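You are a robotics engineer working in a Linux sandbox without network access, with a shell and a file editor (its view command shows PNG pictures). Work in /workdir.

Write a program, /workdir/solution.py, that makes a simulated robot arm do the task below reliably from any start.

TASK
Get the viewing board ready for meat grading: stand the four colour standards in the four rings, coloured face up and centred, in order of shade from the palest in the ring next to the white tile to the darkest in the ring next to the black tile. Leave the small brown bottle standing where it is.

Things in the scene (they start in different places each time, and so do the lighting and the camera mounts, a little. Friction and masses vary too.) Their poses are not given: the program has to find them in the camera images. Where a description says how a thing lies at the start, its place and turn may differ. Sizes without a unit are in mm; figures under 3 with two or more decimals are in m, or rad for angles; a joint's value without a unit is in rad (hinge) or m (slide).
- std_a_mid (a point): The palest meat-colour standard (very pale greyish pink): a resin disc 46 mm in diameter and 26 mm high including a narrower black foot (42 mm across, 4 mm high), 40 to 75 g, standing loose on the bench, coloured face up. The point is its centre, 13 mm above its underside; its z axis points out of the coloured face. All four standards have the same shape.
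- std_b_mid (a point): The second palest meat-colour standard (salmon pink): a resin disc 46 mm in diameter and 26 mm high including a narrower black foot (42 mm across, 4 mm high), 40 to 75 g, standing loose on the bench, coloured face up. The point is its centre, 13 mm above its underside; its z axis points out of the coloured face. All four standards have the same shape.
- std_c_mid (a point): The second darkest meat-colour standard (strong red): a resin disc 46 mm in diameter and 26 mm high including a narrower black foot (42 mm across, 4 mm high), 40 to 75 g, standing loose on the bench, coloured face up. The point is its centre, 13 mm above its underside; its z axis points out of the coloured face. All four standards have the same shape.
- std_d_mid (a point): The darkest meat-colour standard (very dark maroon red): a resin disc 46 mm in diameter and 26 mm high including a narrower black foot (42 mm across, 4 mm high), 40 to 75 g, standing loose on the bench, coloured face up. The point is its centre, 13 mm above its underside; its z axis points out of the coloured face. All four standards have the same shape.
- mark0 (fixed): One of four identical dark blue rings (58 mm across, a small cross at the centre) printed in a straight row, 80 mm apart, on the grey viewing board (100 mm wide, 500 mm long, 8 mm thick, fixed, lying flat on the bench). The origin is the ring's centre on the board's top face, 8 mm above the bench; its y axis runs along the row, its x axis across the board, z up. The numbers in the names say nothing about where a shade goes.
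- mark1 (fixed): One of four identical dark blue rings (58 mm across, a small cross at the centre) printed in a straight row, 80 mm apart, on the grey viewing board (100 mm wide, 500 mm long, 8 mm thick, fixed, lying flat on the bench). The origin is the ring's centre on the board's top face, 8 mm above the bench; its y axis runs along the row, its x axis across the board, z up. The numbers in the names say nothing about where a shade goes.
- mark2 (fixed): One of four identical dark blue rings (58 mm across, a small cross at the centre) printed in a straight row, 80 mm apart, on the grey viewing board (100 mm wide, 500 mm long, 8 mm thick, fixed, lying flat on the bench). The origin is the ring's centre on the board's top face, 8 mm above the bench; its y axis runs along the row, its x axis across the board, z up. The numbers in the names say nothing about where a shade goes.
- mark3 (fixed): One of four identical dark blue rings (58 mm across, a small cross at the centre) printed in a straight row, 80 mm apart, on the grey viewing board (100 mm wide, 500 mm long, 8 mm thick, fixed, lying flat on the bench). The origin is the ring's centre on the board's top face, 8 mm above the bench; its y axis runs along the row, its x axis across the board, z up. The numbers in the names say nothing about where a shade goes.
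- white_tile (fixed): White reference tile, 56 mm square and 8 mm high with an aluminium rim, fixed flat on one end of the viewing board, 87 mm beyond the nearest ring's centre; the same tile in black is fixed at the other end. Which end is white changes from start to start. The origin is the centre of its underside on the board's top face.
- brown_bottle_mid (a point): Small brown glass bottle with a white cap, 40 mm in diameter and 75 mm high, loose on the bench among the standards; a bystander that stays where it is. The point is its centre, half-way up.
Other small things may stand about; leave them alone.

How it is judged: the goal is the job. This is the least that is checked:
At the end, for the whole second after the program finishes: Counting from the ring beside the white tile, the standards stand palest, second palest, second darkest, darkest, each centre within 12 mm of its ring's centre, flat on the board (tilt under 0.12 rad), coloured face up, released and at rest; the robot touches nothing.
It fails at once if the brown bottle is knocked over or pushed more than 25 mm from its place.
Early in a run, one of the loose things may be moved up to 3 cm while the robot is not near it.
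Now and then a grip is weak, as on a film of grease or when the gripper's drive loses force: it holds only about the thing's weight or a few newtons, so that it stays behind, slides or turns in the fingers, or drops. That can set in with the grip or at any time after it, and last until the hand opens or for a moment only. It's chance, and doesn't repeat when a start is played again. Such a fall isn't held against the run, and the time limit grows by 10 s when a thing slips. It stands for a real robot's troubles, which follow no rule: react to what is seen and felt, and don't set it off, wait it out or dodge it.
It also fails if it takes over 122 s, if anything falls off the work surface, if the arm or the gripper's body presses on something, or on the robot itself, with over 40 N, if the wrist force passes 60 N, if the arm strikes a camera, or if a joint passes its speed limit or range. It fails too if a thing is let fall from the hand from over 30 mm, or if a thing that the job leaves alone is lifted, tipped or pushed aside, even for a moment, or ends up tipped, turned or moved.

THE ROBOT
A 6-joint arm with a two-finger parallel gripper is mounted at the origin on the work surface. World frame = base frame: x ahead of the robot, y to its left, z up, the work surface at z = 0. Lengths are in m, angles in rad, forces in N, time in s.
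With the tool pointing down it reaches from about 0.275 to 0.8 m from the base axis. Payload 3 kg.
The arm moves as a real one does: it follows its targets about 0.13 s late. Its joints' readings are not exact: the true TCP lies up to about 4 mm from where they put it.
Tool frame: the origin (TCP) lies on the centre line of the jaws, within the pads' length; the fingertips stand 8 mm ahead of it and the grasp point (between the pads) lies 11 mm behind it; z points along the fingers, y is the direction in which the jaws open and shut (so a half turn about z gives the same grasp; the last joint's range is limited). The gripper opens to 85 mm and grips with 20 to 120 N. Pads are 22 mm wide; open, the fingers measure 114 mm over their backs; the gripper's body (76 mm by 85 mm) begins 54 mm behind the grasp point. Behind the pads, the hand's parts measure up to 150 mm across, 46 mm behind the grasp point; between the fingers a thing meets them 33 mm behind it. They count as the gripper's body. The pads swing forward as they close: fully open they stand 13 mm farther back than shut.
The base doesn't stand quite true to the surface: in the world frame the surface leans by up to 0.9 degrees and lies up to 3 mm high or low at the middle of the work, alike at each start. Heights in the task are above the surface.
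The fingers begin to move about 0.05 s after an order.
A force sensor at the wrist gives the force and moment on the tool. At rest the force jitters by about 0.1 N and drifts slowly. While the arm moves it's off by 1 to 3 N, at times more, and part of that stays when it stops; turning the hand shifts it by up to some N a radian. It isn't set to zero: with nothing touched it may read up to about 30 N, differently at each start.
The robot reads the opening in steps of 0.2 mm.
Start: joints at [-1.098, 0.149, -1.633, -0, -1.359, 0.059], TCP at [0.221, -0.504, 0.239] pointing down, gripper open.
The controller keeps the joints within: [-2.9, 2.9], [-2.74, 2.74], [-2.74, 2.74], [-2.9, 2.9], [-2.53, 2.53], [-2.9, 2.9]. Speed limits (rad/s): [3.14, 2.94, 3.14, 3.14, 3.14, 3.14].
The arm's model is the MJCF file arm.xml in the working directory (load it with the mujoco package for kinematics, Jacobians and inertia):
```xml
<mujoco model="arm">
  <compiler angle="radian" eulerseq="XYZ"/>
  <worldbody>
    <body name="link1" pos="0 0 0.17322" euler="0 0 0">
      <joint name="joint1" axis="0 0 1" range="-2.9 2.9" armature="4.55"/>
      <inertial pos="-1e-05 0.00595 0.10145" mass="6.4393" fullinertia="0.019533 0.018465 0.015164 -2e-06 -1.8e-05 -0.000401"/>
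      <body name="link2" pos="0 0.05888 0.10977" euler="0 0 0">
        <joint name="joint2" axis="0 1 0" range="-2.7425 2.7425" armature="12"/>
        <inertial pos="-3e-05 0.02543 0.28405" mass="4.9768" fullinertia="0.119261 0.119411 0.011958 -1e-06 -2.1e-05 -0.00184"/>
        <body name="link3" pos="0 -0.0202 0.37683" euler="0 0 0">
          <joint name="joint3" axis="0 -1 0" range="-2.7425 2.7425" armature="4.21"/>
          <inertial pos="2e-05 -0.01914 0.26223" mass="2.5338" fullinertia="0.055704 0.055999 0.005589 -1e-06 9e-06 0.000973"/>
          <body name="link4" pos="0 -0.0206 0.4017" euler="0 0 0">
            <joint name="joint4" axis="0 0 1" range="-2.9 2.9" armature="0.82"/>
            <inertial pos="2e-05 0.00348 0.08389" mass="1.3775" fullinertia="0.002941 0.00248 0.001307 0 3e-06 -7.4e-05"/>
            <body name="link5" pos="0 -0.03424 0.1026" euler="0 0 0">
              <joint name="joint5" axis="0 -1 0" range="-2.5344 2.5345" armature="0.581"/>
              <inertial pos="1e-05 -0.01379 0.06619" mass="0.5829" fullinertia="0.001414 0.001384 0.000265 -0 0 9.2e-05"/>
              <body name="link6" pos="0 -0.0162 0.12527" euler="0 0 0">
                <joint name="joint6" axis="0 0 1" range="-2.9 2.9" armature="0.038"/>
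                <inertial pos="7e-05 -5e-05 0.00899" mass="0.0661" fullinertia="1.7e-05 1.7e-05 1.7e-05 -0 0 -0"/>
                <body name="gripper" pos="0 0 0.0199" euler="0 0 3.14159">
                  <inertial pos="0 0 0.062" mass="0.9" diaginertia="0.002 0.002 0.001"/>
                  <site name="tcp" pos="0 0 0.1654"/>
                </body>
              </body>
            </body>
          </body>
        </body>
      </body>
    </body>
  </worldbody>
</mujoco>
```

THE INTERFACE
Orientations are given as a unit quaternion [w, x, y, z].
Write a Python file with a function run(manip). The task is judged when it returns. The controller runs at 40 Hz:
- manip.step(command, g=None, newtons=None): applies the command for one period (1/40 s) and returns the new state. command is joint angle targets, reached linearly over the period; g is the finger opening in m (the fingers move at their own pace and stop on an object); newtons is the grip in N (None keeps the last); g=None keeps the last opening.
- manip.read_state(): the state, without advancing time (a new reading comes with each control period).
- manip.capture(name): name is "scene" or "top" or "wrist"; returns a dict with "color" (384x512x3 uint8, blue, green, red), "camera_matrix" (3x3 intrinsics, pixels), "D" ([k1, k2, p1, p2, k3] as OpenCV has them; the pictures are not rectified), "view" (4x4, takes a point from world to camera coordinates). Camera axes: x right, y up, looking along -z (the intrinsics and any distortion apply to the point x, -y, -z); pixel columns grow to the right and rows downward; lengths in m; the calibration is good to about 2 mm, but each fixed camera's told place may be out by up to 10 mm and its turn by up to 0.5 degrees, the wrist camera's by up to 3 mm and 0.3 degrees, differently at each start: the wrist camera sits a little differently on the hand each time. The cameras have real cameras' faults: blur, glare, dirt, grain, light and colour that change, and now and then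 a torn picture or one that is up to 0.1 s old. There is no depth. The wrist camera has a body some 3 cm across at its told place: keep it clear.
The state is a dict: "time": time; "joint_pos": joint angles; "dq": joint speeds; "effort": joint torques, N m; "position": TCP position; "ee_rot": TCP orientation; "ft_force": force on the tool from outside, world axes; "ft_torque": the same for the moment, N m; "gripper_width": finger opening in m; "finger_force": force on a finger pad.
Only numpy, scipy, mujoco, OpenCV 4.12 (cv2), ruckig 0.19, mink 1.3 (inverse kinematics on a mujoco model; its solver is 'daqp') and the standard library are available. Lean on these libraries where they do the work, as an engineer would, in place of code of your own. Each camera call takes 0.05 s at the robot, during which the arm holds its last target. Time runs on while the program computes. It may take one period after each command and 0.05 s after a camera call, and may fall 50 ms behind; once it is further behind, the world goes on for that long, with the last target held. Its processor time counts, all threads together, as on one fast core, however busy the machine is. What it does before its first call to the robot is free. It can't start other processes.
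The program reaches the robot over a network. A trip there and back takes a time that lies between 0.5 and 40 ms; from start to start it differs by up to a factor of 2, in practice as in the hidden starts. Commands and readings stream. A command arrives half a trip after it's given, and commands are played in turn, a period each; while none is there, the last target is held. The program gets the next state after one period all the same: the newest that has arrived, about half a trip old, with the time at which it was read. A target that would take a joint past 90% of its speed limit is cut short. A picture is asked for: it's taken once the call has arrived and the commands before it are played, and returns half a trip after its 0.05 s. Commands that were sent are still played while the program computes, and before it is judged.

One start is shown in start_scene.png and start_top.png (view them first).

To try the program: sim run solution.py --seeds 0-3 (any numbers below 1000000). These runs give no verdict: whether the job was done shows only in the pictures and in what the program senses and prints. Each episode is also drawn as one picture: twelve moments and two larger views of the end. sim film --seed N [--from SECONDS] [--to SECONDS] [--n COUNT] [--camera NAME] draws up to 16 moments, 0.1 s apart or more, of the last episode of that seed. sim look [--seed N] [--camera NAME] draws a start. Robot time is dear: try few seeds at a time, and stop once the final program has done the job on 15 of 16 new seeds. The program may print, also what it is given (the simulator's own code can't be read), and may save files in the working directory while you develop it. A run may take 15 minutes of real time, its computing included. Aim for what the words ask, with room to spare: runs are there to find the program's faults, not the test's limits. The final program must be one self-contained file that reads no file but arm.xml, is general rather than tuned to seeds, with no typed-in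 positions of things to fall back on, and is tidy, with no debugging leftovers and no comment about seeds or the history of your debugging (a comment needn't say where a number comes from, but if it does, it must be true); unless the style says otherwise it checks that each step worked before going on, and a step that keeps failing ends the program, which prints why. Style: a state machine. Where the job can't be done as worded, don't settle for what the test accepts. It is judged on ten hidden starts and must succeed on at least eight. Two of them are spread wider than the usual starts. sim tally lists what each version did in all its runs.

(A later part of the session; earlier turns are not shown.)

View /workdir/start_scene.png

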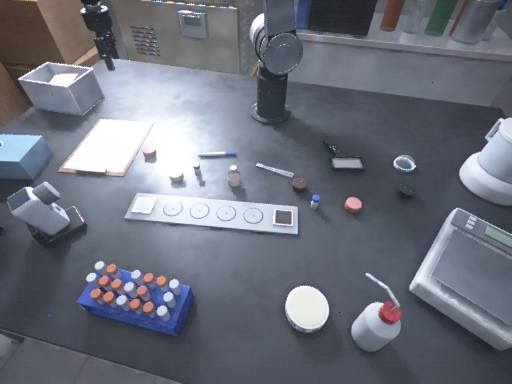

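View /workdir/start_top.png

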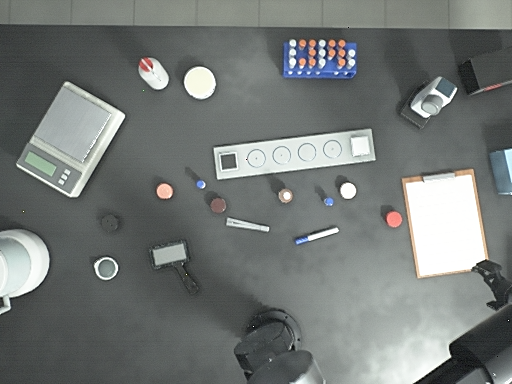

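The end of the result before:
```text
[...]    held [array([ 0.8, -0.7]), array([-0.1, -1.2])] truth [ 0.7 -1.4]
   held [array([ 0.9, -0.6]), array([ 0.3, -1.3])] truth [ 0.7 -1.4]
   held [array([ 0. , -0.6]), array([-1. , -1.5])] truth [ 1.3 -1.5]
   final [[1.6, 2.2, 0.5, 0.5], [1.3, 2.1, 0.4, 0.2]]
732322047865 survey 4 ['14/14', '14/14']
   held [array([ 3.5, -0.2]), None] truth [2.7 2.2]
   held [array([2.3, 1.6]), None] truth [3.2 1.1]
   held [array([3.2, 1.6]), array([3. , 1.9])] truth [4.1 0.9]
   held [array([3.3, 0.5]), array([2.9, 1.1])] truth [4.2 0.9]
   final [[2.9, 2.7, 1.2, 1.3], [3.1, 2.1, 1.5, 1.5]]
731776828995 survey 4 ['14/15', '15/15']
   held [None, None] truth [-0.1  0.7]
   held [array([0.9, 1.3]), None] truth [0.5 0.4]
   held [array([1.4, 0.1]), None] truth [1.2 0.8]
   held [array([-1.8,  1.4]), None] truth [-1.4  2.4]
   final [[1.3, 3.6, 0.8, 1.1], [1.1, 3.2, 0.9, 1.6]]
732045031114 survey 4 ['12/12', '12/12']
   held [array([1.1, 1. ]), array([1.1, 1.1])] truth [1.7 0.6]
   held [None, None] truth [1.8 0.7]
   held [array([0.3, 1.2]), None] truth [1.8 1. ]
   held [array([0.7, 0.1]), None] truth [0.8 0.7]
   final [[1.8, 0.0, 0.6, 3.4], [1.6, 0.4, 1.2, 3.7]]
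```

```bash
cd /workdir; sed -i "/^ *print('   /d" solution.py; awk 'length>100{print FILENAME": "FNR}' solution.py; cat -n solution.py | sed -n '1,75p'; echo ......; cat -n solution.py | sed -n '185,290p'
```

```bash
cd /workdir; sleep 1; cat -n solution.py | sed -n '395,900p'
```

```text
     1	"""Stand four meat-colour standards in the rings of the viewing board, palest by the white tile.
     2	
     3	All measuring is done with the wrist camera. A sweep over the bench finds the board and the
     4	standards; each standard is then looked at closely, gripped from the side that is clear of its
     5	neighbours, set down by touch and checked. `Job` is the state machine.
     6	"""
     7	from collections import Counter
     8	from enum import Enum, auto
     9	from typing import NamedTuple
    10	
    11	import cv2
    12	import mink
    13	import mujoco
    14	import numpy as np
    15	import ruckig
    16	from scipy.optimize import least_squares
    17	from scipy.spatial.transform import Rotation
    18	
    19	cv2.setNumThreads(1)
    20	
    21	# Sizes of the things, m.
    22	DISC_RADIUS, DISC_HEIGHT = 0.023, 0.026
    23	RING_RADIUS, RING_PITCH = 0.028, 0.080          # radius of the middle of the printed line
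    24	RING_OFFSETS = RING_PITCH * (np.arange(4) - 1.5)
    25	TILE_OFFSET, TILE_HEIGHT = RING_OFFSETS[-1] + 0.087, 0.008
    26	BOARD_LENGTH, BOARD_WIDTH, BOARD_HEIGHT = 0.500, 0.100, 0.008
    27	SHADES = ("palest", "second palest", "second darkest", "darkest")
    28	
    29	# The robot.
    30	PERIOD = 1 / 40
    31	REACH = (0.275, 0.80)
    32	OPENING, RELEASE_OPENING = 0.066, 0.056
    33	GRIP_FORCE = 20.0       # light, so that a standard gives way in the pads before forces get high
    34	FINGER_THICKNESS, PAD_WIDTH, HAND_SPAN = 0.0145, 0.022, 0.150
    35	GRIP_DEPTH = 0.010      # TCP below the coloured face; leaves the fingertips clear of the bench
    36	TRAVEL_Z = 0.115        # TCP height at which a held standard clears the bottle
    37	LOW_CARRY = 0.022       # a standard's height over the board where the way is clear
    38	CONTACT_FORCE = 5.0
    39	FINGER_ROW = 245        # the fingers show in the wrist picture below this row
    40	PALM_ROW = 350          # and the palm below this one
    41	
    42	# TCP poses (x, y, z, yaw) from which the wrist camera covers the space ahead of the robot.
    43	SWEEPS = (
    44	    [(0.38, y, 0.40, 0.0) for y in (-0.33, -0.11, 0.11, 0.33)]
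    45	    + [(0.59, y, 0.40, 0.0) for y in (0.22, 0.0, -0.22)],
    46	    [(0.48, -0.32, 0.33, 0.0), (0.33, -0.20, 0.33, 0.0), (0.33, 0.20, 0.33, 0.0),
    47	     (0.48, 0.32, 0.33, 0.0), (0.47, 0.0, 0.33, 0.0), (0.66, 0.0, 0.38, 0.0)],
    48	)
    49	
    50	APART = 0.040           # faces closer together than this are one and the same standard
    51	CENTRED = 0.005         # a standard farther than this from its ring's centre is set again
    52	NEARLY_CENTRED = 0.009  # unless time is short and it is within this
    53	TIME_LIMIT, MOVE_TIME = 122.0, 19.0     # s; for the job, and to allow for moving one standard
    54	MAX_TRIES = 4
    55	
    56	
    57	def heading(angle):
    58	    """Horizontal unit vector(s) at the given angle(s)."""
    59	    return np.stack([np.cos(angle), np.sin(angle), np.zeros_like(angle)], axis=-1)
    60	
    61	
    62	def gap(a, b):
    63	    """Horizontal distance between two points."""
    64	    return float(np.hypot(a[0] - b[0], a[1] - b[1]))
    65	
    66	
    67	def raised(point, height):
    68	    return np.asarray(point) + (0.0, 0.0, height)
    69	
    70	
    71	def nearest_half_turn(yaw, reference):
    72	    """The yaw giving the same grasp as `yaw` that lies nearest to `reference`."""
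    73	    return reference + (yaw - reference + np.pi / 2) % np.pi - np.pi / 2
    74	
    75	
......
   185	    return [peak for peak in peaks(view, points, scores, 0.71) if is_standard(view, peak.point)]
   186	
   187	
   188	def spot_rings(view, centre, half_x, half_y, step=0.002):
   189	    """Printed rings seen in the level patch about `centre`, best first."""
   190	    points = grid(centre, half_x, half_y, step)
   191	    tone, seen = view.sample(points)
   192	    line = cv2.morphologyEx(tone[..., 0].copy(), cv2.MORPH_BLACKHAT, np.ones((5, 5)))
   193	    line = seen * line / (line + 0.08)
   194	    on, inside, outside = (circle_scores(lambda _: line, (RING_RADIUS + d) / step)
   195	                           for d in (0.0, -0.008, 0.008))
   196	    return peaks(view, points, on - np.maximum(inside, outside), 0.25)
   197	
   198	
   199	def gather(views, spot, height):
   200	    """What `spot` finds in the views, grouped by place; the most convincing groups first."""
   201	    groups = []
   202	    for view in views:
   203	        for sighting in spot(view, (view.eye[0] - 0.07, view.eye[1], height), 0.22, 0.38):
   204	            group = next((g for g in groups if gap(g[0].point, sighting.point) < 0.012), None)
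   205	            if group is None:
   206	                groups.append([sighting])
   207	            else:
   208	                group.append(sighting)
   209	    return sorted(groups, key=lambda group: -sum(sighting.score ** 4 for sighting in group))
   210	
   211	
   212	def mean_point(sightings):
   213	    return np.mean([sighting.point for sighting in sightings], axis=0)
   214	
   215	
   216	def trace_outline(view, centre, radius, printed, span, last_row):
   217	    """Points on a printed ring's line, or on the rim of a standard's face."""
   218	    radii = radius + np.arange(-span, span, 0.00025)
   219	    points = polar(centre, radii)
   220	    tone, seen = view.sample(points, last_row=last_row)
   221	    if printed:
   222	        response = cv2.blur(-tone[..., 0], (5, 1))
   223	    else:
   224	        face = median_tone(view, polar(centre, (0.008, 0.014), 16))
   225	        contrast = np.linalg.norm(tone - face, axis=2)
   226	        response = np.gradient(cv2.blur(contrast, (5, 1)), axis=1)
   227	    return points[np.arange(len(points)), response.argmax(axis=1)][seen.all(axis=1)]
   228	
   229	
   230	def fit_circle(view, guess, radius, printed=False, last_row=FINGER_ROW):
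   231	    """Centre of the circle seen near `guess`, taken to lie level at that height, or None."""
   232	    centre = np.array(guess, dtype=float)
   233	    for span in (0.008, 0.004):
   234	        outline = trace_outline(view, centre, radius, printed, span, last_row)[:, :2]
   235	        if len(outline) < 20:
   236	            return None
   237	
   238	        def misfit_mm(p):
   239	            return 1000 * np.r_[np.linalg.norm(outline - p[:2], axis=1) - p[2], p[2] - radius]
   240	
   241	        fit = least_squares(misfit_mm, np.r_[centre[:2], radius], loss="soft_l1", f_scale=0.4,
   242	                            x_scale=0.001, ftol=1e-4, max_nfev=20)
   243	        centre[:2] = fit.x[:2]
   244	    on_circle = np.mean(np.abs(fit.fun[:-1]) < 1.2)
   245	    return centre if on_circle > 0.68 and abs(fit.x[2] - radius) < 0.0023 else None
   246	
   247	
   248	def locate_circle(views, guess, radius, printed=False):
   249	    """Centre of a level circle, its height found by stereo; None unless two views show it."""
   250	    fits = [(view.eye, fit_circle(view, guess, radius, printed)) for view in views]
   251	    fits = [(eye, centre) for eye, centre in fits if centre is not None]
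   252	    if len(fits) < 2:
   253	        return None
   254	    eyes, centres = map(np.array, zip(*fits))
   255	    rays = (centres - eyes) / (centres - eyes)[:, 2:]
   256	    spread = rays - rays.mean(axis=0)
   257	    rise = -np.sum(spread * centres) / np.sum(spread ** 2)
   258	    return (centres + rise * rays).mean(axis=0)
   259	
   260	
   261	class Board(NamedTuple):
   262	    """The ring centres, from the white tile's end to the black tile's."""
   263	    rings: np.ndarray
   264	
   265	    @property
   266	    def centre(self):
   267	        return self.rings.mean(axis=0)
   268	
   269	    @property
   270	    def row_angle(self):
   271	        x, y, _ = self.rings[-1] - self.rings[0]
   272	        return np.arctan2(y, x)
   273	
   274	    def distance(self, points):
   275	        """How far points lie outside the board's outline; negative over the board."""
   276	        along = np.abs((points - self.centre) @ heading(self.row_angle))
   277	        across = np.abs((points - self.centre) @ heading(self.row_angle + np.pi / 2))
   278	        return np.maximum(along - BOARD_LENGTH / 2, across - BOARD_WIDTH / 2)
   279	
   280	
   281	def find_board(views):
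   282	    """The row of four rings with a pale tile at one end and a dark one at the other, or None."""
   283	    spots = [mean_point(group) for group in gather(views, spot_rings, BOARD_HEIGHT)[:12]]
   284	    for first, last in ((a, b) for i, a in enumerate(spots) for b in spots[:i]):
   285	        row = np.linspace(first, last, 4)
   286	        if abs(gap(first, last) - 3 * RING_PITCH) > 0.012:
   287	            continue
   288	        if not all(min(gap(ring, spot) for spot in spots) < 0.008 for ring in row):
   289	            continue
   290	        rings = [locate_circle(views, ring, RING_RADIUS, printed=True) for ring in row]
```

```text
   395	
   396	class ClutterMap:
   397	    """Where things stand tall enough to meet a standard that is carried low.
   398	
   399	    Each view votes on a level at the height of the small bottles, the more the nearer it looks
   400	    straight down. What is coloured or pale counts as clutter, unless it is the board or a
   401	    standard; so does ground that has not been seen.
   402	    """
   403	    STEP = 0.004
   404	
   405	    def __init__(self, board):
   406	        self.board = board
   407	        self.points = grid(raised((0.52, 0.0, board.centre[2]), 0.037), 0.30, 0.60, self.STEP)
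   408	        self.votes, self.weights = np.zeros((2, *self.points.shape[:2]))
   409	
   410	    def add(self, view, faces):
   411	        tone, seen = view.sample(self.points)
   412	        excess = tone - np.median(tone[seen], axis=0)
   413	        spot = cv2.morphologyEx(tone[..., 0].copy(), cv2.MORPH_TOPHAT, np.ones((15, 15)))
   414	        rays = (self.points - view.eye) / (self.points - view.eye)[..., 2:]
   415	        slant = np.linalg.norm(rays[..., :2], axis=2)
   416	
   417	        def behind(z):
   418	            return self.points + rays * (z - self.points[..., 2:])
   419	
   420	        off_board = self.board.distance(behind(self.board.centre[2])) > 0.006
   421	        pale = (spot > 0.3) & (excess[..., 0] > 0.15) & off_board
   422	        clutter = pale | (np.linalg.norm(excess[..., 1:], axis=2) > 0.15)
   423	        for face in faces:
   424	            offset = np.linalg.norm((behind(face[2] - DISC_HEIGHT / 2) - face)[..., :2], axis=2)
   425	            clutter &= offset > DISC_RADIUS + 0.006 + slant * DISC_HEIGHT / 2
   426	        clutter |= excess[..., 2] > 0.15                        # no standard is blue
   427	        weight = seen * np.exp(-(slant / 0.45) ** 2)
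   428	        self.votes += weight * clutter
   429	        self.weights += weight
   430	
   431	    def clearances(self, others):
   432	        """Distance from each cell to the nearest clutter, without and with the `others`."""
   433	        tall = (self.weights < 0.1) | (self.votes > 0.35 * self.weights)
   434	        tall &= self.board.distance(self.points) > 0
   435	        low = np.any([np.linalg.norm((self.points - face)[..., :2], axis=2) < DISC_RADIUS
   436	                      for face in others], axis=0)
   437	        return [self.STEP * cv2.distanceTransform(np.uint8(~blocked), cv2.DIST_L2, 5)
   438	                for blocked in (tall, tall | low)]
   439	
   440	    def route(self, start, goal, others):
   441	        """The poses of a short, clear way from `start` to `goal`, or None.
   442	
   443	        The way has one free corner, and may enter the row square from either side.
   444	        """
   445	        for_fingers, for_disc = self.clearances(others)
   446	
   447	        def room(clearance, points):
   448	            cells = np.rint((points - self.points[0, 0])[..., :2] / self.STEP).astype(int)
   449	            cells = np.clip(cells, 0, np.subtract(clearance.shape, 1))
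   450	            return clearance[cells[..., 0], cells[..., 1]]
   451	
   452	        def cost(a, b):
   453	            poses = a + np.linspace(0, 1, 60)[:, None, None] * (b - a)
   454	            centres, finger = poses[..., :3], 0.030 * heading(poses[..., 3] + np.pi / 2)
   455	            spare = np.min([room(for_disc, centres) - DISC_RADIUS,
   456	                            room(for_fingers, centres + finger) - 0.015,
   457	                            room(for_fingers, centres - finger) - 0.015], axis=0)
   458	            travelled = np.linalg.norm((poses - start)[..., :2], axis=2)
   459	            margin = np.minimum(0.002 + 0.3 * travelled, 0.018)     # it may start near a thing
   460	            step = poses[-1] - poses[0]
   461	            length = np.maximum(np.linalg.norm(step[:, :2], axis=1), 0.15 * np.abs(step[:, 3]))
   462	            tightness = np.exp(-spare / 0.015).mean(axis=0)
   463	            return np.where((spare > margin).all(axis=0), length * (1 + 6 * tightness), np.inf)
   464	
   465	        corners = self.points[::5, ::5].reshape(-1, 3)
   466	        radii = np.hypot(corners[:, 0], corners[:, 1])
   467	        corners = corners[(radii > REACH[0] + 0.03) & (radii < REACH[1] - 0.03)
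   468	                          & (room(for_disc, corners) > DISC_RADIUS)]
   469	        vias = np.vstack([np.c_[corners, np.full(len(corners), pose[3])] for pose in (start, goal)])
   470	        first_leg = cost(start, vias)
   471	        vias, first_leg = vias[np.isfinite(first_leg)], first_leg[np.isfinite(first_leg)]
   472	        if not len(vias):
   473	            return None
   474	        across = np.r_[0.068 * heading(self.board.row_angle + np.pi / 2), 0.0]
   475	        best_cost, best = np.inf, None
   476	        for ending in ([goal], [goal + across, goal], [goal - across, goal]):
   477	            total = first_leg + cost(vias, ending[0]) + cost(ending[0], goal) + 0.03 * len(ending)
   478	            if total.min() < best_cost and np.hypot(*ending[0][:2]) < REACH[1]:
   479	                best_cost, best = total.min(), [start, vias[np.argmin(total)], *ending]
   480	        return best
   481	
   482	
   483	# ---------------------------------------------------------------------------------- motion
   484	
   485	class Arm:
   486	    """Straight-line moves of the downward-pointing hand; a pose is (x, y, z, yaw)."""
   487	
   488	    def __init__(self, manip):
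   489	        self.configuration = mink.Configuration(mujoco.MjModel.from_xml_path("arm.xml"))
   490	        self.task = mink.FrameTask("tcp", "site", position_cost=1.0, orientation_cost=1.0)
   491	        self.manip = manip
   492	        self.state = manip.read_state()
   493	        self.configuration.update(self.state["joint_pos"])
   494	        tool = self.tool_rotation()
   495	        self.pose = np.r_[self.state["position"], np.arctan2(tool[1, 0], tool[0, 0])]
   496	        self.opening = None
   497	
   498	    @property
   499	    def yaw(self):
   500	        return self.pose[3]
   501	
   502	    def tool_rotation(self):
   503	        return Rotation.from_quat(np.roll(self.state["ee_rot"], -1)).as_matrix()
   504	
   505	    def step(self):
   506	        rotation = mink.SO3.from_z_radians(self.yaw) @ mink.SO3.from_x_radians(np.pi)
   507	        self.task.set_target(mink.SE3.from_rotation_and_translation(rotation, self.pose[:3]))
   508	        for _ in range(2):
   509	            velocity = mink.solve_ik(self.configuration, [self.task], PERIOD, "daqp", damping=1e-6)
   510	            self.configuration.integrate_inplace(velocity, PERIOD)
   511	        self.state = self.manip.step(self.configuration.q.copy(), self.opening, GRIP_FORCE)
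   512	
   513	    def wait(self, seconds):
   514	        for _ in range(round(seconds / PERIOD)):
   515	            self.step()
   516	
   517	    def path(self, point, yaw, speed):
   518	        """Jerk-limited poses, one per period, from the present pose to the given one."""
   519	        request, trajectory = ruckig.InputParameter(4), ruckig.Trajectory(4)
   520	        request.current_position, request.target_position = self.pose, np.r_[point, yaw]
   521	        request.max_velocity = [speed] * 3 + [1.6]
   522	        request.max_acceleration = [1.2] * 3 + [6.0]
   523	        request.max_jerk = [8.0] * 3 + [40.0]
   524	        request.synchronization = ruckig.Synchronization.Phase
   525	        ruckig.Ruckig(4).calculate(request, trajectory)
   526	        for time in np.arange(PERIOD, trajectory.duration + PERIOD, PERIOD):
   527	            yield np.array(trajectory.at_time(min(time, trajectory.duration))[0])
   528	
   529	    def move(self, point, yaw, speed=0.45):
   530	        """Move to `point`, or as near to it as the arm reaches."""
   531	        radius = np.hypot(point[0], point[1])
   532	        scale = np.clip(radius, *REACH) / radius
   533	        for self.pose in self.path(np.multiply(point, (scale, scale, 1)), yaw, speed):
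   534	            self.step()
   535	
   536	    def rise(self):
   537	        if self.pose[2] < TRAVEL_Z:
   538	            self.move(np.r_[self.pose[:2], TRAVEL_Z], self.yaw, speed=0.25)
   539	
   540	    def lower(self, z, speed):
   541	        """Go down to height `z`, stopping at a touch; returns whether there was one."""
   542	        rest = self.state["ft_force"][2]
   543	        poses = list(self.path(np.r_[self.pose[:2], z], self.yaw, speed))
   544	        for self.pose in poses + poses[-1:] * 4:
   545	            self.step()
   546	            if self.state["ft_force"][2] - rest > CONTACT_FORCE:
   547	                self.pose = np.r_[self.pose[:2], self.state["position"][2] + 0.0003, self.yaw]
   548	                self.wait(0.15)
   549	                return True
   550	        return False
   551	
   552	    def set_fingers(self, opening):
   553	        """Order an opening and wait until the fingers have stopped."""
   554	        self.opening = opening
   555	        self.wait(0.2)
   556	        for _ in range(15):
   557	            before = self.state["gripper_width"]
   558	            self.wait(0.1)
   559	            if abs(self.state["gripper_width"] - before) < 0.0005:
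   560	                break
   561	
   562	    def grips_firmly(self):
   563	        return (abs(self.state["gripper_width"] - 2 * DISC_RADIUS) < 0.005
   564	                and self.state["finger_force"] > GRIP_FORCE / 2)
   565	
   566	    def is_empty(self):
   567	        """Whether the fingers have closed past the smallest size of a standard."""
   568	        return self.state["gripper_width"] < DISC_HEIGHT - 0.006
   569	
   570	    def look(self):
   571	        self.wait(0.35)
   572	        return View([self.manip.capture("wrist") for _ in range(3)])
   573	
   574	
   575	# ---------------------------------------------------------------------------------- the job
   576	
   577	class State(Enum):
   578	    SURVEY = auto()
   579	    ALIGN = auto()
   580	    CHOOSE = auto()
   581	    INSPECT = auto()
   582	    SEARCH = auto()
   583	    GRASP = auto()
   584	    CARRY = auto()
   585	    PLACE = auto()
   586	    CHECK = auto()
   587	    VERIFY = auto()
   588	    DONE = auto()
   589	
   590	
   591	class JobFailed(Exception):
   592	    pass
   593	
   594	
   595	class Job:
   596	    """The state machine: each state's method does one step, checks it and names the next."""
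   597	
   598	    def __init__(self, manip):
   599	        self.arm = Arm(manip)
   600	        self.board = None
   601	        self.clutter = None
   602	        self.camera_offset = None       # of the wrist camera from the TCP, in the tool frame
   603	        self.faces = []                 # last known face centres, palest first
   604	        self.placed = [False] * 4
   605	        self.place_yaw = None           # jaws along the row: the hand stays over the board
   606	        self.seats = None               # ring centres as the camera sees them at that yaw
   607	        self.shade = None               # index of the standard being worked on
   608	        self.in_hand = np.zeros(3)      # where a held face is expected to appear, from the TCP
   609	        self.released_at = None         # the TCP when the last standard was let go
   610	        self.failures = Counter()
   611	
   612	    def run(self):
   613	        steps = {State.SURVEY: self.survey, State.ALIGN: self.align, State.CHOOSE: self.choose,
   614	                 State.INSPECT: self.inspect, State.SEARCH: self.search,
   615	                 State.GRASP: self.grasp, State.CARRY: self.carry, State.PLACE: self.place,
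   616	                 State.CHECK: self.check, State.VERIFY: self.verify}
   617	        state = State.SURVEY
   618	        try:
   619	            while state is not State.DONE:
   620	                state = steps[state]()
   621	            self.report("done: the four standards stand in their rings, in order of shade")
   622	        except JobFailed as failure:
   623	            self.report(f"giving up: {failure}")
   624	        self.arm.rise()
   625	        self.arm.wait(0.2)
   626	
   627	    def report(self, text):
   628	        subject = "" if self.shade is None else f"{SHADES[self.shade]} standard: "
   629	        print(f"[{self.arm.state['time']:5.1f} s] {subject}{text}")
   630	
   631	    def retry(self, state, problem):
   632	        """Count a failed step and go on to `state`, unless that step keeps failing."""
   633	        self.failures[self.shade, problem] += 1
   634	        if self.failures[self.shade, problem] >= MAX_TRIES:
   635	            raise JobFailed(f"{problem} ({MAX_TRIES} times)")
   636	        self.report(problem)
   637	        return state
   638	
   639	    def fresh_angle(self):
   640	        """A turn that differs after each failure, to get past glare or dirt on the lens."""
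   641	        count = sum(n for (shade, _), n in self.failures.items() if shade == self.shade)
   642	        return (0.0, 0.35, -0.35)[count % 3]
   643	
   644	    def look_from(self, eye, yaw):
   645	        """Look with the wrist camera at `eye`."""
   646	        ahead, aside, below = self.camera_offset
   647	        tcp = raised(eye - ahead * heading(yaw) + aside * heading(yaw + np.pi / 2), below)
   648	        self.arm.move(np.r_[tcp[:2], max(tcp[2], TRAVEL_Z)], yaw)
   649	        return self.arm.look()
   650	
   651	    def sweep(self, poses):
   652	        views = []
   653	        for *point, yaw in poses:
   654	            self.arm.move(point, yaw)
   655	            views.append(self.arm.look())
   656	        return views
   657	
   658	    def other_faces(self):
   659	        return [face for shade, face in enumerate(self.faces) if shade != self.shade]
   660	
   661	    def is_own(self, point):
   662	        return all(gap(point, other) > APART for other in self.other_faces())
   663	
   664	    def spot_own(self, view):
   665	        """The current standard's face, if it shows near its last known place."""
   666	        for sighting in spot_discs(view, self.faces[self.shade], 0.10, 0.10):
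   667	            if self.is_own(sighting.point):
   668	                return fit_circle(view, sighting.point, DISC_RADIUS)
   669	        return None
   670	
   671	    def lost(self):
   672	        self.arm.rise()
   673	        self.arm.opening = OPENING
   674	        return self.retry(State.INSPECT, "slipped out of the fingers")
   675	
   676	    def survey(self):
   677	        """Find the board and the standards, and rank the standards by shade."""
   678	        views = []
   679	        for poses in SWEEPS:
   680	            views += self.sweep(poses)
   681	            self.board = find_board(views)
   682	            found = find_standards(views, self.board)[:4] if self.board else []
   683	            order = shade_order([group for _, group in found]) if len(found) == 4 else None
   684	            if order:
   685	                self.faces = [found[i][0] for i in order]
   686	                self.camera_offset = (self.arm.tool_rotation().T
   687	                                      @ (views[-1].eye - self.arm.state["position"]))
   688	                self.clutter = ClutterMap(self.board)
   689	                for view in views[-3:]:     # earlier ones may show things since moved
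   690	                    self.clutter.add(view, self.faces)
   691	                return State.ALIGN
   692	        return self.retry(State.SURVEY, "cannot make out four standards of different shades"
   693	                          if self.board else "cannot find the board")
   694	
   695	    def align(self):
   696	        """Measure the rings with the hand turned as for placing.
   697	
   698	        A held standard is measured at the same turn, so the camera's mounting error cancels.
   699	        """
   700	        self.place_yaw = yaw = nearest_half_turn(self.board.row_angle + np.pi / 2, 0.0)
   701	        aside = 0.2 * self.fresh_angle() * heading(yaw + np.pi / 2)
   702	        view = self.look_from(raised(self.board.centre + aside, 0.26), yaw)
   703	        shifts = []
   704	        for ring in self.board.rings:
   705	            for _, point, _ in spot_rings(view, ring, 0.046, 0.046)[:1]:
   706	                seen = fit_circle(view, point, RING_RADIUS, printed=True)
   707	                if seen is not None:
   708	                    shifts.append(seen - ring)
   709	        if not shifts:
   710	            return self.retry(State.ALIGN, "cannot make out the rings from close by")
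   711	        self.seats = self.board.rings + np.mean(shifts, axis=0)
   712	        return State.CHOOSE
   713	
   714	    def choose(self):
   715	        """Take the nearest standard that is not yet in its ring."""
   716	        waiting = [shade for shade in range(4) if not self.placed[shade]]
   717	        if not waiting:
   718	            self.shade = None
   719	            return State.VERIFY
   720	        self.shade = min(waiting, key=lambda shade: gap(self.faces[shade], self.arm.pose))
   721	        return State.INSPECT
   722	
   723	    def inspect(self):
   724	        """Look at the standard from overhead to choose the grasp, then measure it in stereo."""
   725	        face, turn = self.faces[self.shade], self.fresh_angle()
   726	        outward = np.arctan2(face[1], face[0])
   727	        for _ in range(2):
   728	            eye = raised(face + 0.025 * heading(outward + turn), 0.30)
   729	            overhead = self.look_from(eye, outward + turn)
   730	            aimed_at, face = face, self.spot_own(overhead)
   731	            if face is None:
   732	                return self.retry(State.SEARCH, "not seen where it was")
   733	            self.faces[self.shade] = face
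   734	            if gap(face, aimed_at) < 0.02:
   735	                break
   736	        if not REACH[0] < np.hypot(face[0], face[1]) < REACH[1]:
   737	            raise JobFailed("it lies out of reach")
   738	        self.clutter.add(overhead, self.faces)
   739	        yaw = clear_yaw(overhead, face, self.board, self.other_faces(), outward)
   740	        aside = 0.1 * turn * heading(yaw + np.pi / 2)
   741	        views = [self.look_from(raised(face + 0.01 * heading(yaw) + aside, 0.22), yaw)]
   742	        self.arm.move(np.r_[(face + aside)[:2], TRAVEL_Z], yaw)
   743	        views.append(self.arm.look())
   744	        face = locate_circle(views, face, DISC_RADIUS)
   745	        if face is None or not 0.006 < face[2] - self.board.centre[2] < DISC_HEIGHT + 0.013:
   746	            return self.retry(State.INSPECT, "could not be measured")
   747	        self.faces[self.shade] = face
   748	        return State.GRASP
   749	
   750	    def search(self):
   751	        """Look for a lost standard: first round its last known place, then everywhere."""
   752	        last = self.faces[self.shade]
   753	        nearby = [(last[0], last[1] + side, 0.36, 0.0) for side in (-0.08, 0.08)]
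   754	        for poses in (nearby, *SWEEPS):
   755	            for face, _ in find_standards(self.sweep(poses), self.board):
   756	                if self.is_own(face):
   757	                    self.faces[self.shade] = face
   758	                    return State.INSPECT
   759	        raise JobFailed("it is nowhere to be seen standing face up")
   760	
   761	    def grasp(self):
   762	        """Lower the fingers round the standard and close them."""
   763	        arm, face = self.arm, self.faces[self.shade]
   764	        depth = face[2] - GRIP_DEPTH
   765	        arm.opening = OPENING
   766	        arm.move(np.r_[face[:2], TRAVEL_Z - 0.01], arm.yaw)
   767	        arm.move(raised(face, 0.02), arm.yaw, speed=0.2)
   768	        arm.wait(0.1)
   769	        if arm.lower(depth + 0.007, speed=0.04):
   770	            arm.rise()
   771	            return self.retry(State.INSPECT, "the fingers met something on the way down")
   772	        if arm.lower(depth, speed=0.015):
   773	            arm.move(raised(arm.pose[:3], 0.006), arm.yaw)      # room for the pads to swing
   774	        arm.set_fingers(0.0)
   775	        if not arm.grips_firmly():
   776	            arm.set_fingers(OPENING)
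   777	            arm.rise()
   778	            return self.retry(State.INSPECT, "no firm grip")
   779	        self.in_hand[2] = face[2] - arm.state["position"][2]
   780	        return State.CARRY
   781	
   782	    def carry(self):
   783	        """Lift the standard and bring it over its ring: low if a way is clear, else over all."""
   784	        arm = self.arm
   785	        start = arm.pose
   786	        above_seat = raised(self.seats[self.shade], DISC_HEIGHT + LOW_CARRY - self.in_hand[2])
   787	        goal = np.r_[above_seat, self.place_yaw]
   788	        route = self.clutter.route(start, goal, self.other_faces())
   789	        z = max(goal[2], start[2] + LOW_CARRY) if route else TRAVEL_Z
   790	        level = [np.r_[pose[:2], z, pose[3]] for pose in route or (start, goal)]
   791	        for *point, yaw in level + [goal]:
   792	            for arm.pose in arm.path(point, yaw, speed=0.25):
   793	                arm.step()
   794	                if not arm.is_empty():
   795	                    self.faces[self.shade][:2] = arm.state["position"][:2]
   796	            if arm.is_empty():
   797	                return self.lost()
   798	        return State.PLACE
   799	
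   800	    def place(self):
   801	        """Line the standard up with its ring, set it down by touch and let go."""
   802	        arm = self.arm
   803	        view, tcp = arm.look(), arm.state["position"]
   804	        if arm.is_empty():
   805	            return self.lost()
   806	        expected = tcp + self.in_hand
   807	        held = fit_circle(view, expected, DISC_RADIUS, last_row=PALM_ROW)
   808	        self.faces[self.shade] = raised(self.seats[self.shade], DISC_HEIGHT)
   809	        seat = tcp + self.faces[self.shade] - (expected if held is None else held)
   810	        arm.move(np.r_[seat[:2], arm.pose[2]], arm.yaw)
   811	        if not arm.lower(seat[2] + 0.003, speed=0.02):
   812	            arm.lower(seat[2] - 0.012, speed=0.01)
   813	        self.released_at = arm.state["position"]
   814	        arm.set_fingers(RELEASE_OPENING)
   815	        arm.rise()
   816	        arm.opening = OPENING
   817	        return State.CHECK
   818	
   819	    def check(self):
   820	        """See that the released standard stands face up in the centre of its ring."""
   821	        ring, yaw = self.seats[self.shade], self.place_yaw
   822	        face = self.spot_own(self.look_from(raised(ring + 0.01 * heading(yaw), 0.24), yaw))
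   823	        self.placed[self.shade] = False
   824	        if face is None:
   825	            return self.retry(State.INSPECT, "not seen in its ring")
   826	        self.faces[self.shade] = face
   827	        if gap(face, self.released_at) < CENTRED:
   828	            self.in_hand[:2] = (face - self.released_at)[:2]
   829	        self.report(f"stands {1000 * gap(face, ring):.1f} mm from its ring's centre")
   830	        time_needed = MOVE_TIME * self.placed.count(False)
   831	        hurried = self.arm.state["time"] + time_needed > TIME_LIMIT
   832	        if gap(face, ring) > (NEARLY_CENTRED if hurried else CENTRED):
   833	            return self.retry(State.INSPECT, "off centre")
   834	        self.placed[self.shade] = True
   835	        return State.CHOOSE
   836	
   837	    def verify(self):
   838	        """See the whole row in one picture: all four still in their rings, and in order."""
   839	        slantwise = (0.115, 0.2 * self.fresh_angle(), 0.38)     # shows the sides as well
   840	        view = self.look_from(self.board.centre + slantwise, 0.0)
   841	        row = []
   842	        for shade, ring in enumerate(self.board.rings):
   843	            left_at = ring + self.faces[shade] - self.seats[shade]
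   844	            face = fit_circle(view, left_at, DISC_RADIUS)
   845	            if face is None or gap(face, left_at) > CENTRED:
   846	                state = self.retry(State.CHECK, "the row needs a closer look")
   847	                self.shade = shade
   848	                return state
   849	            row.append([Sighting(view, face, 1.0)])
   850	        if shade_order(row) != [0, 1, 2, 3]:
   851	            return self.retry(State.VERIFY, "the row does not look to be in order of shade")
   852	        return State.DONE
   853	
   854	
   855	def run(manip):
   856	    Job(manip).run()
```

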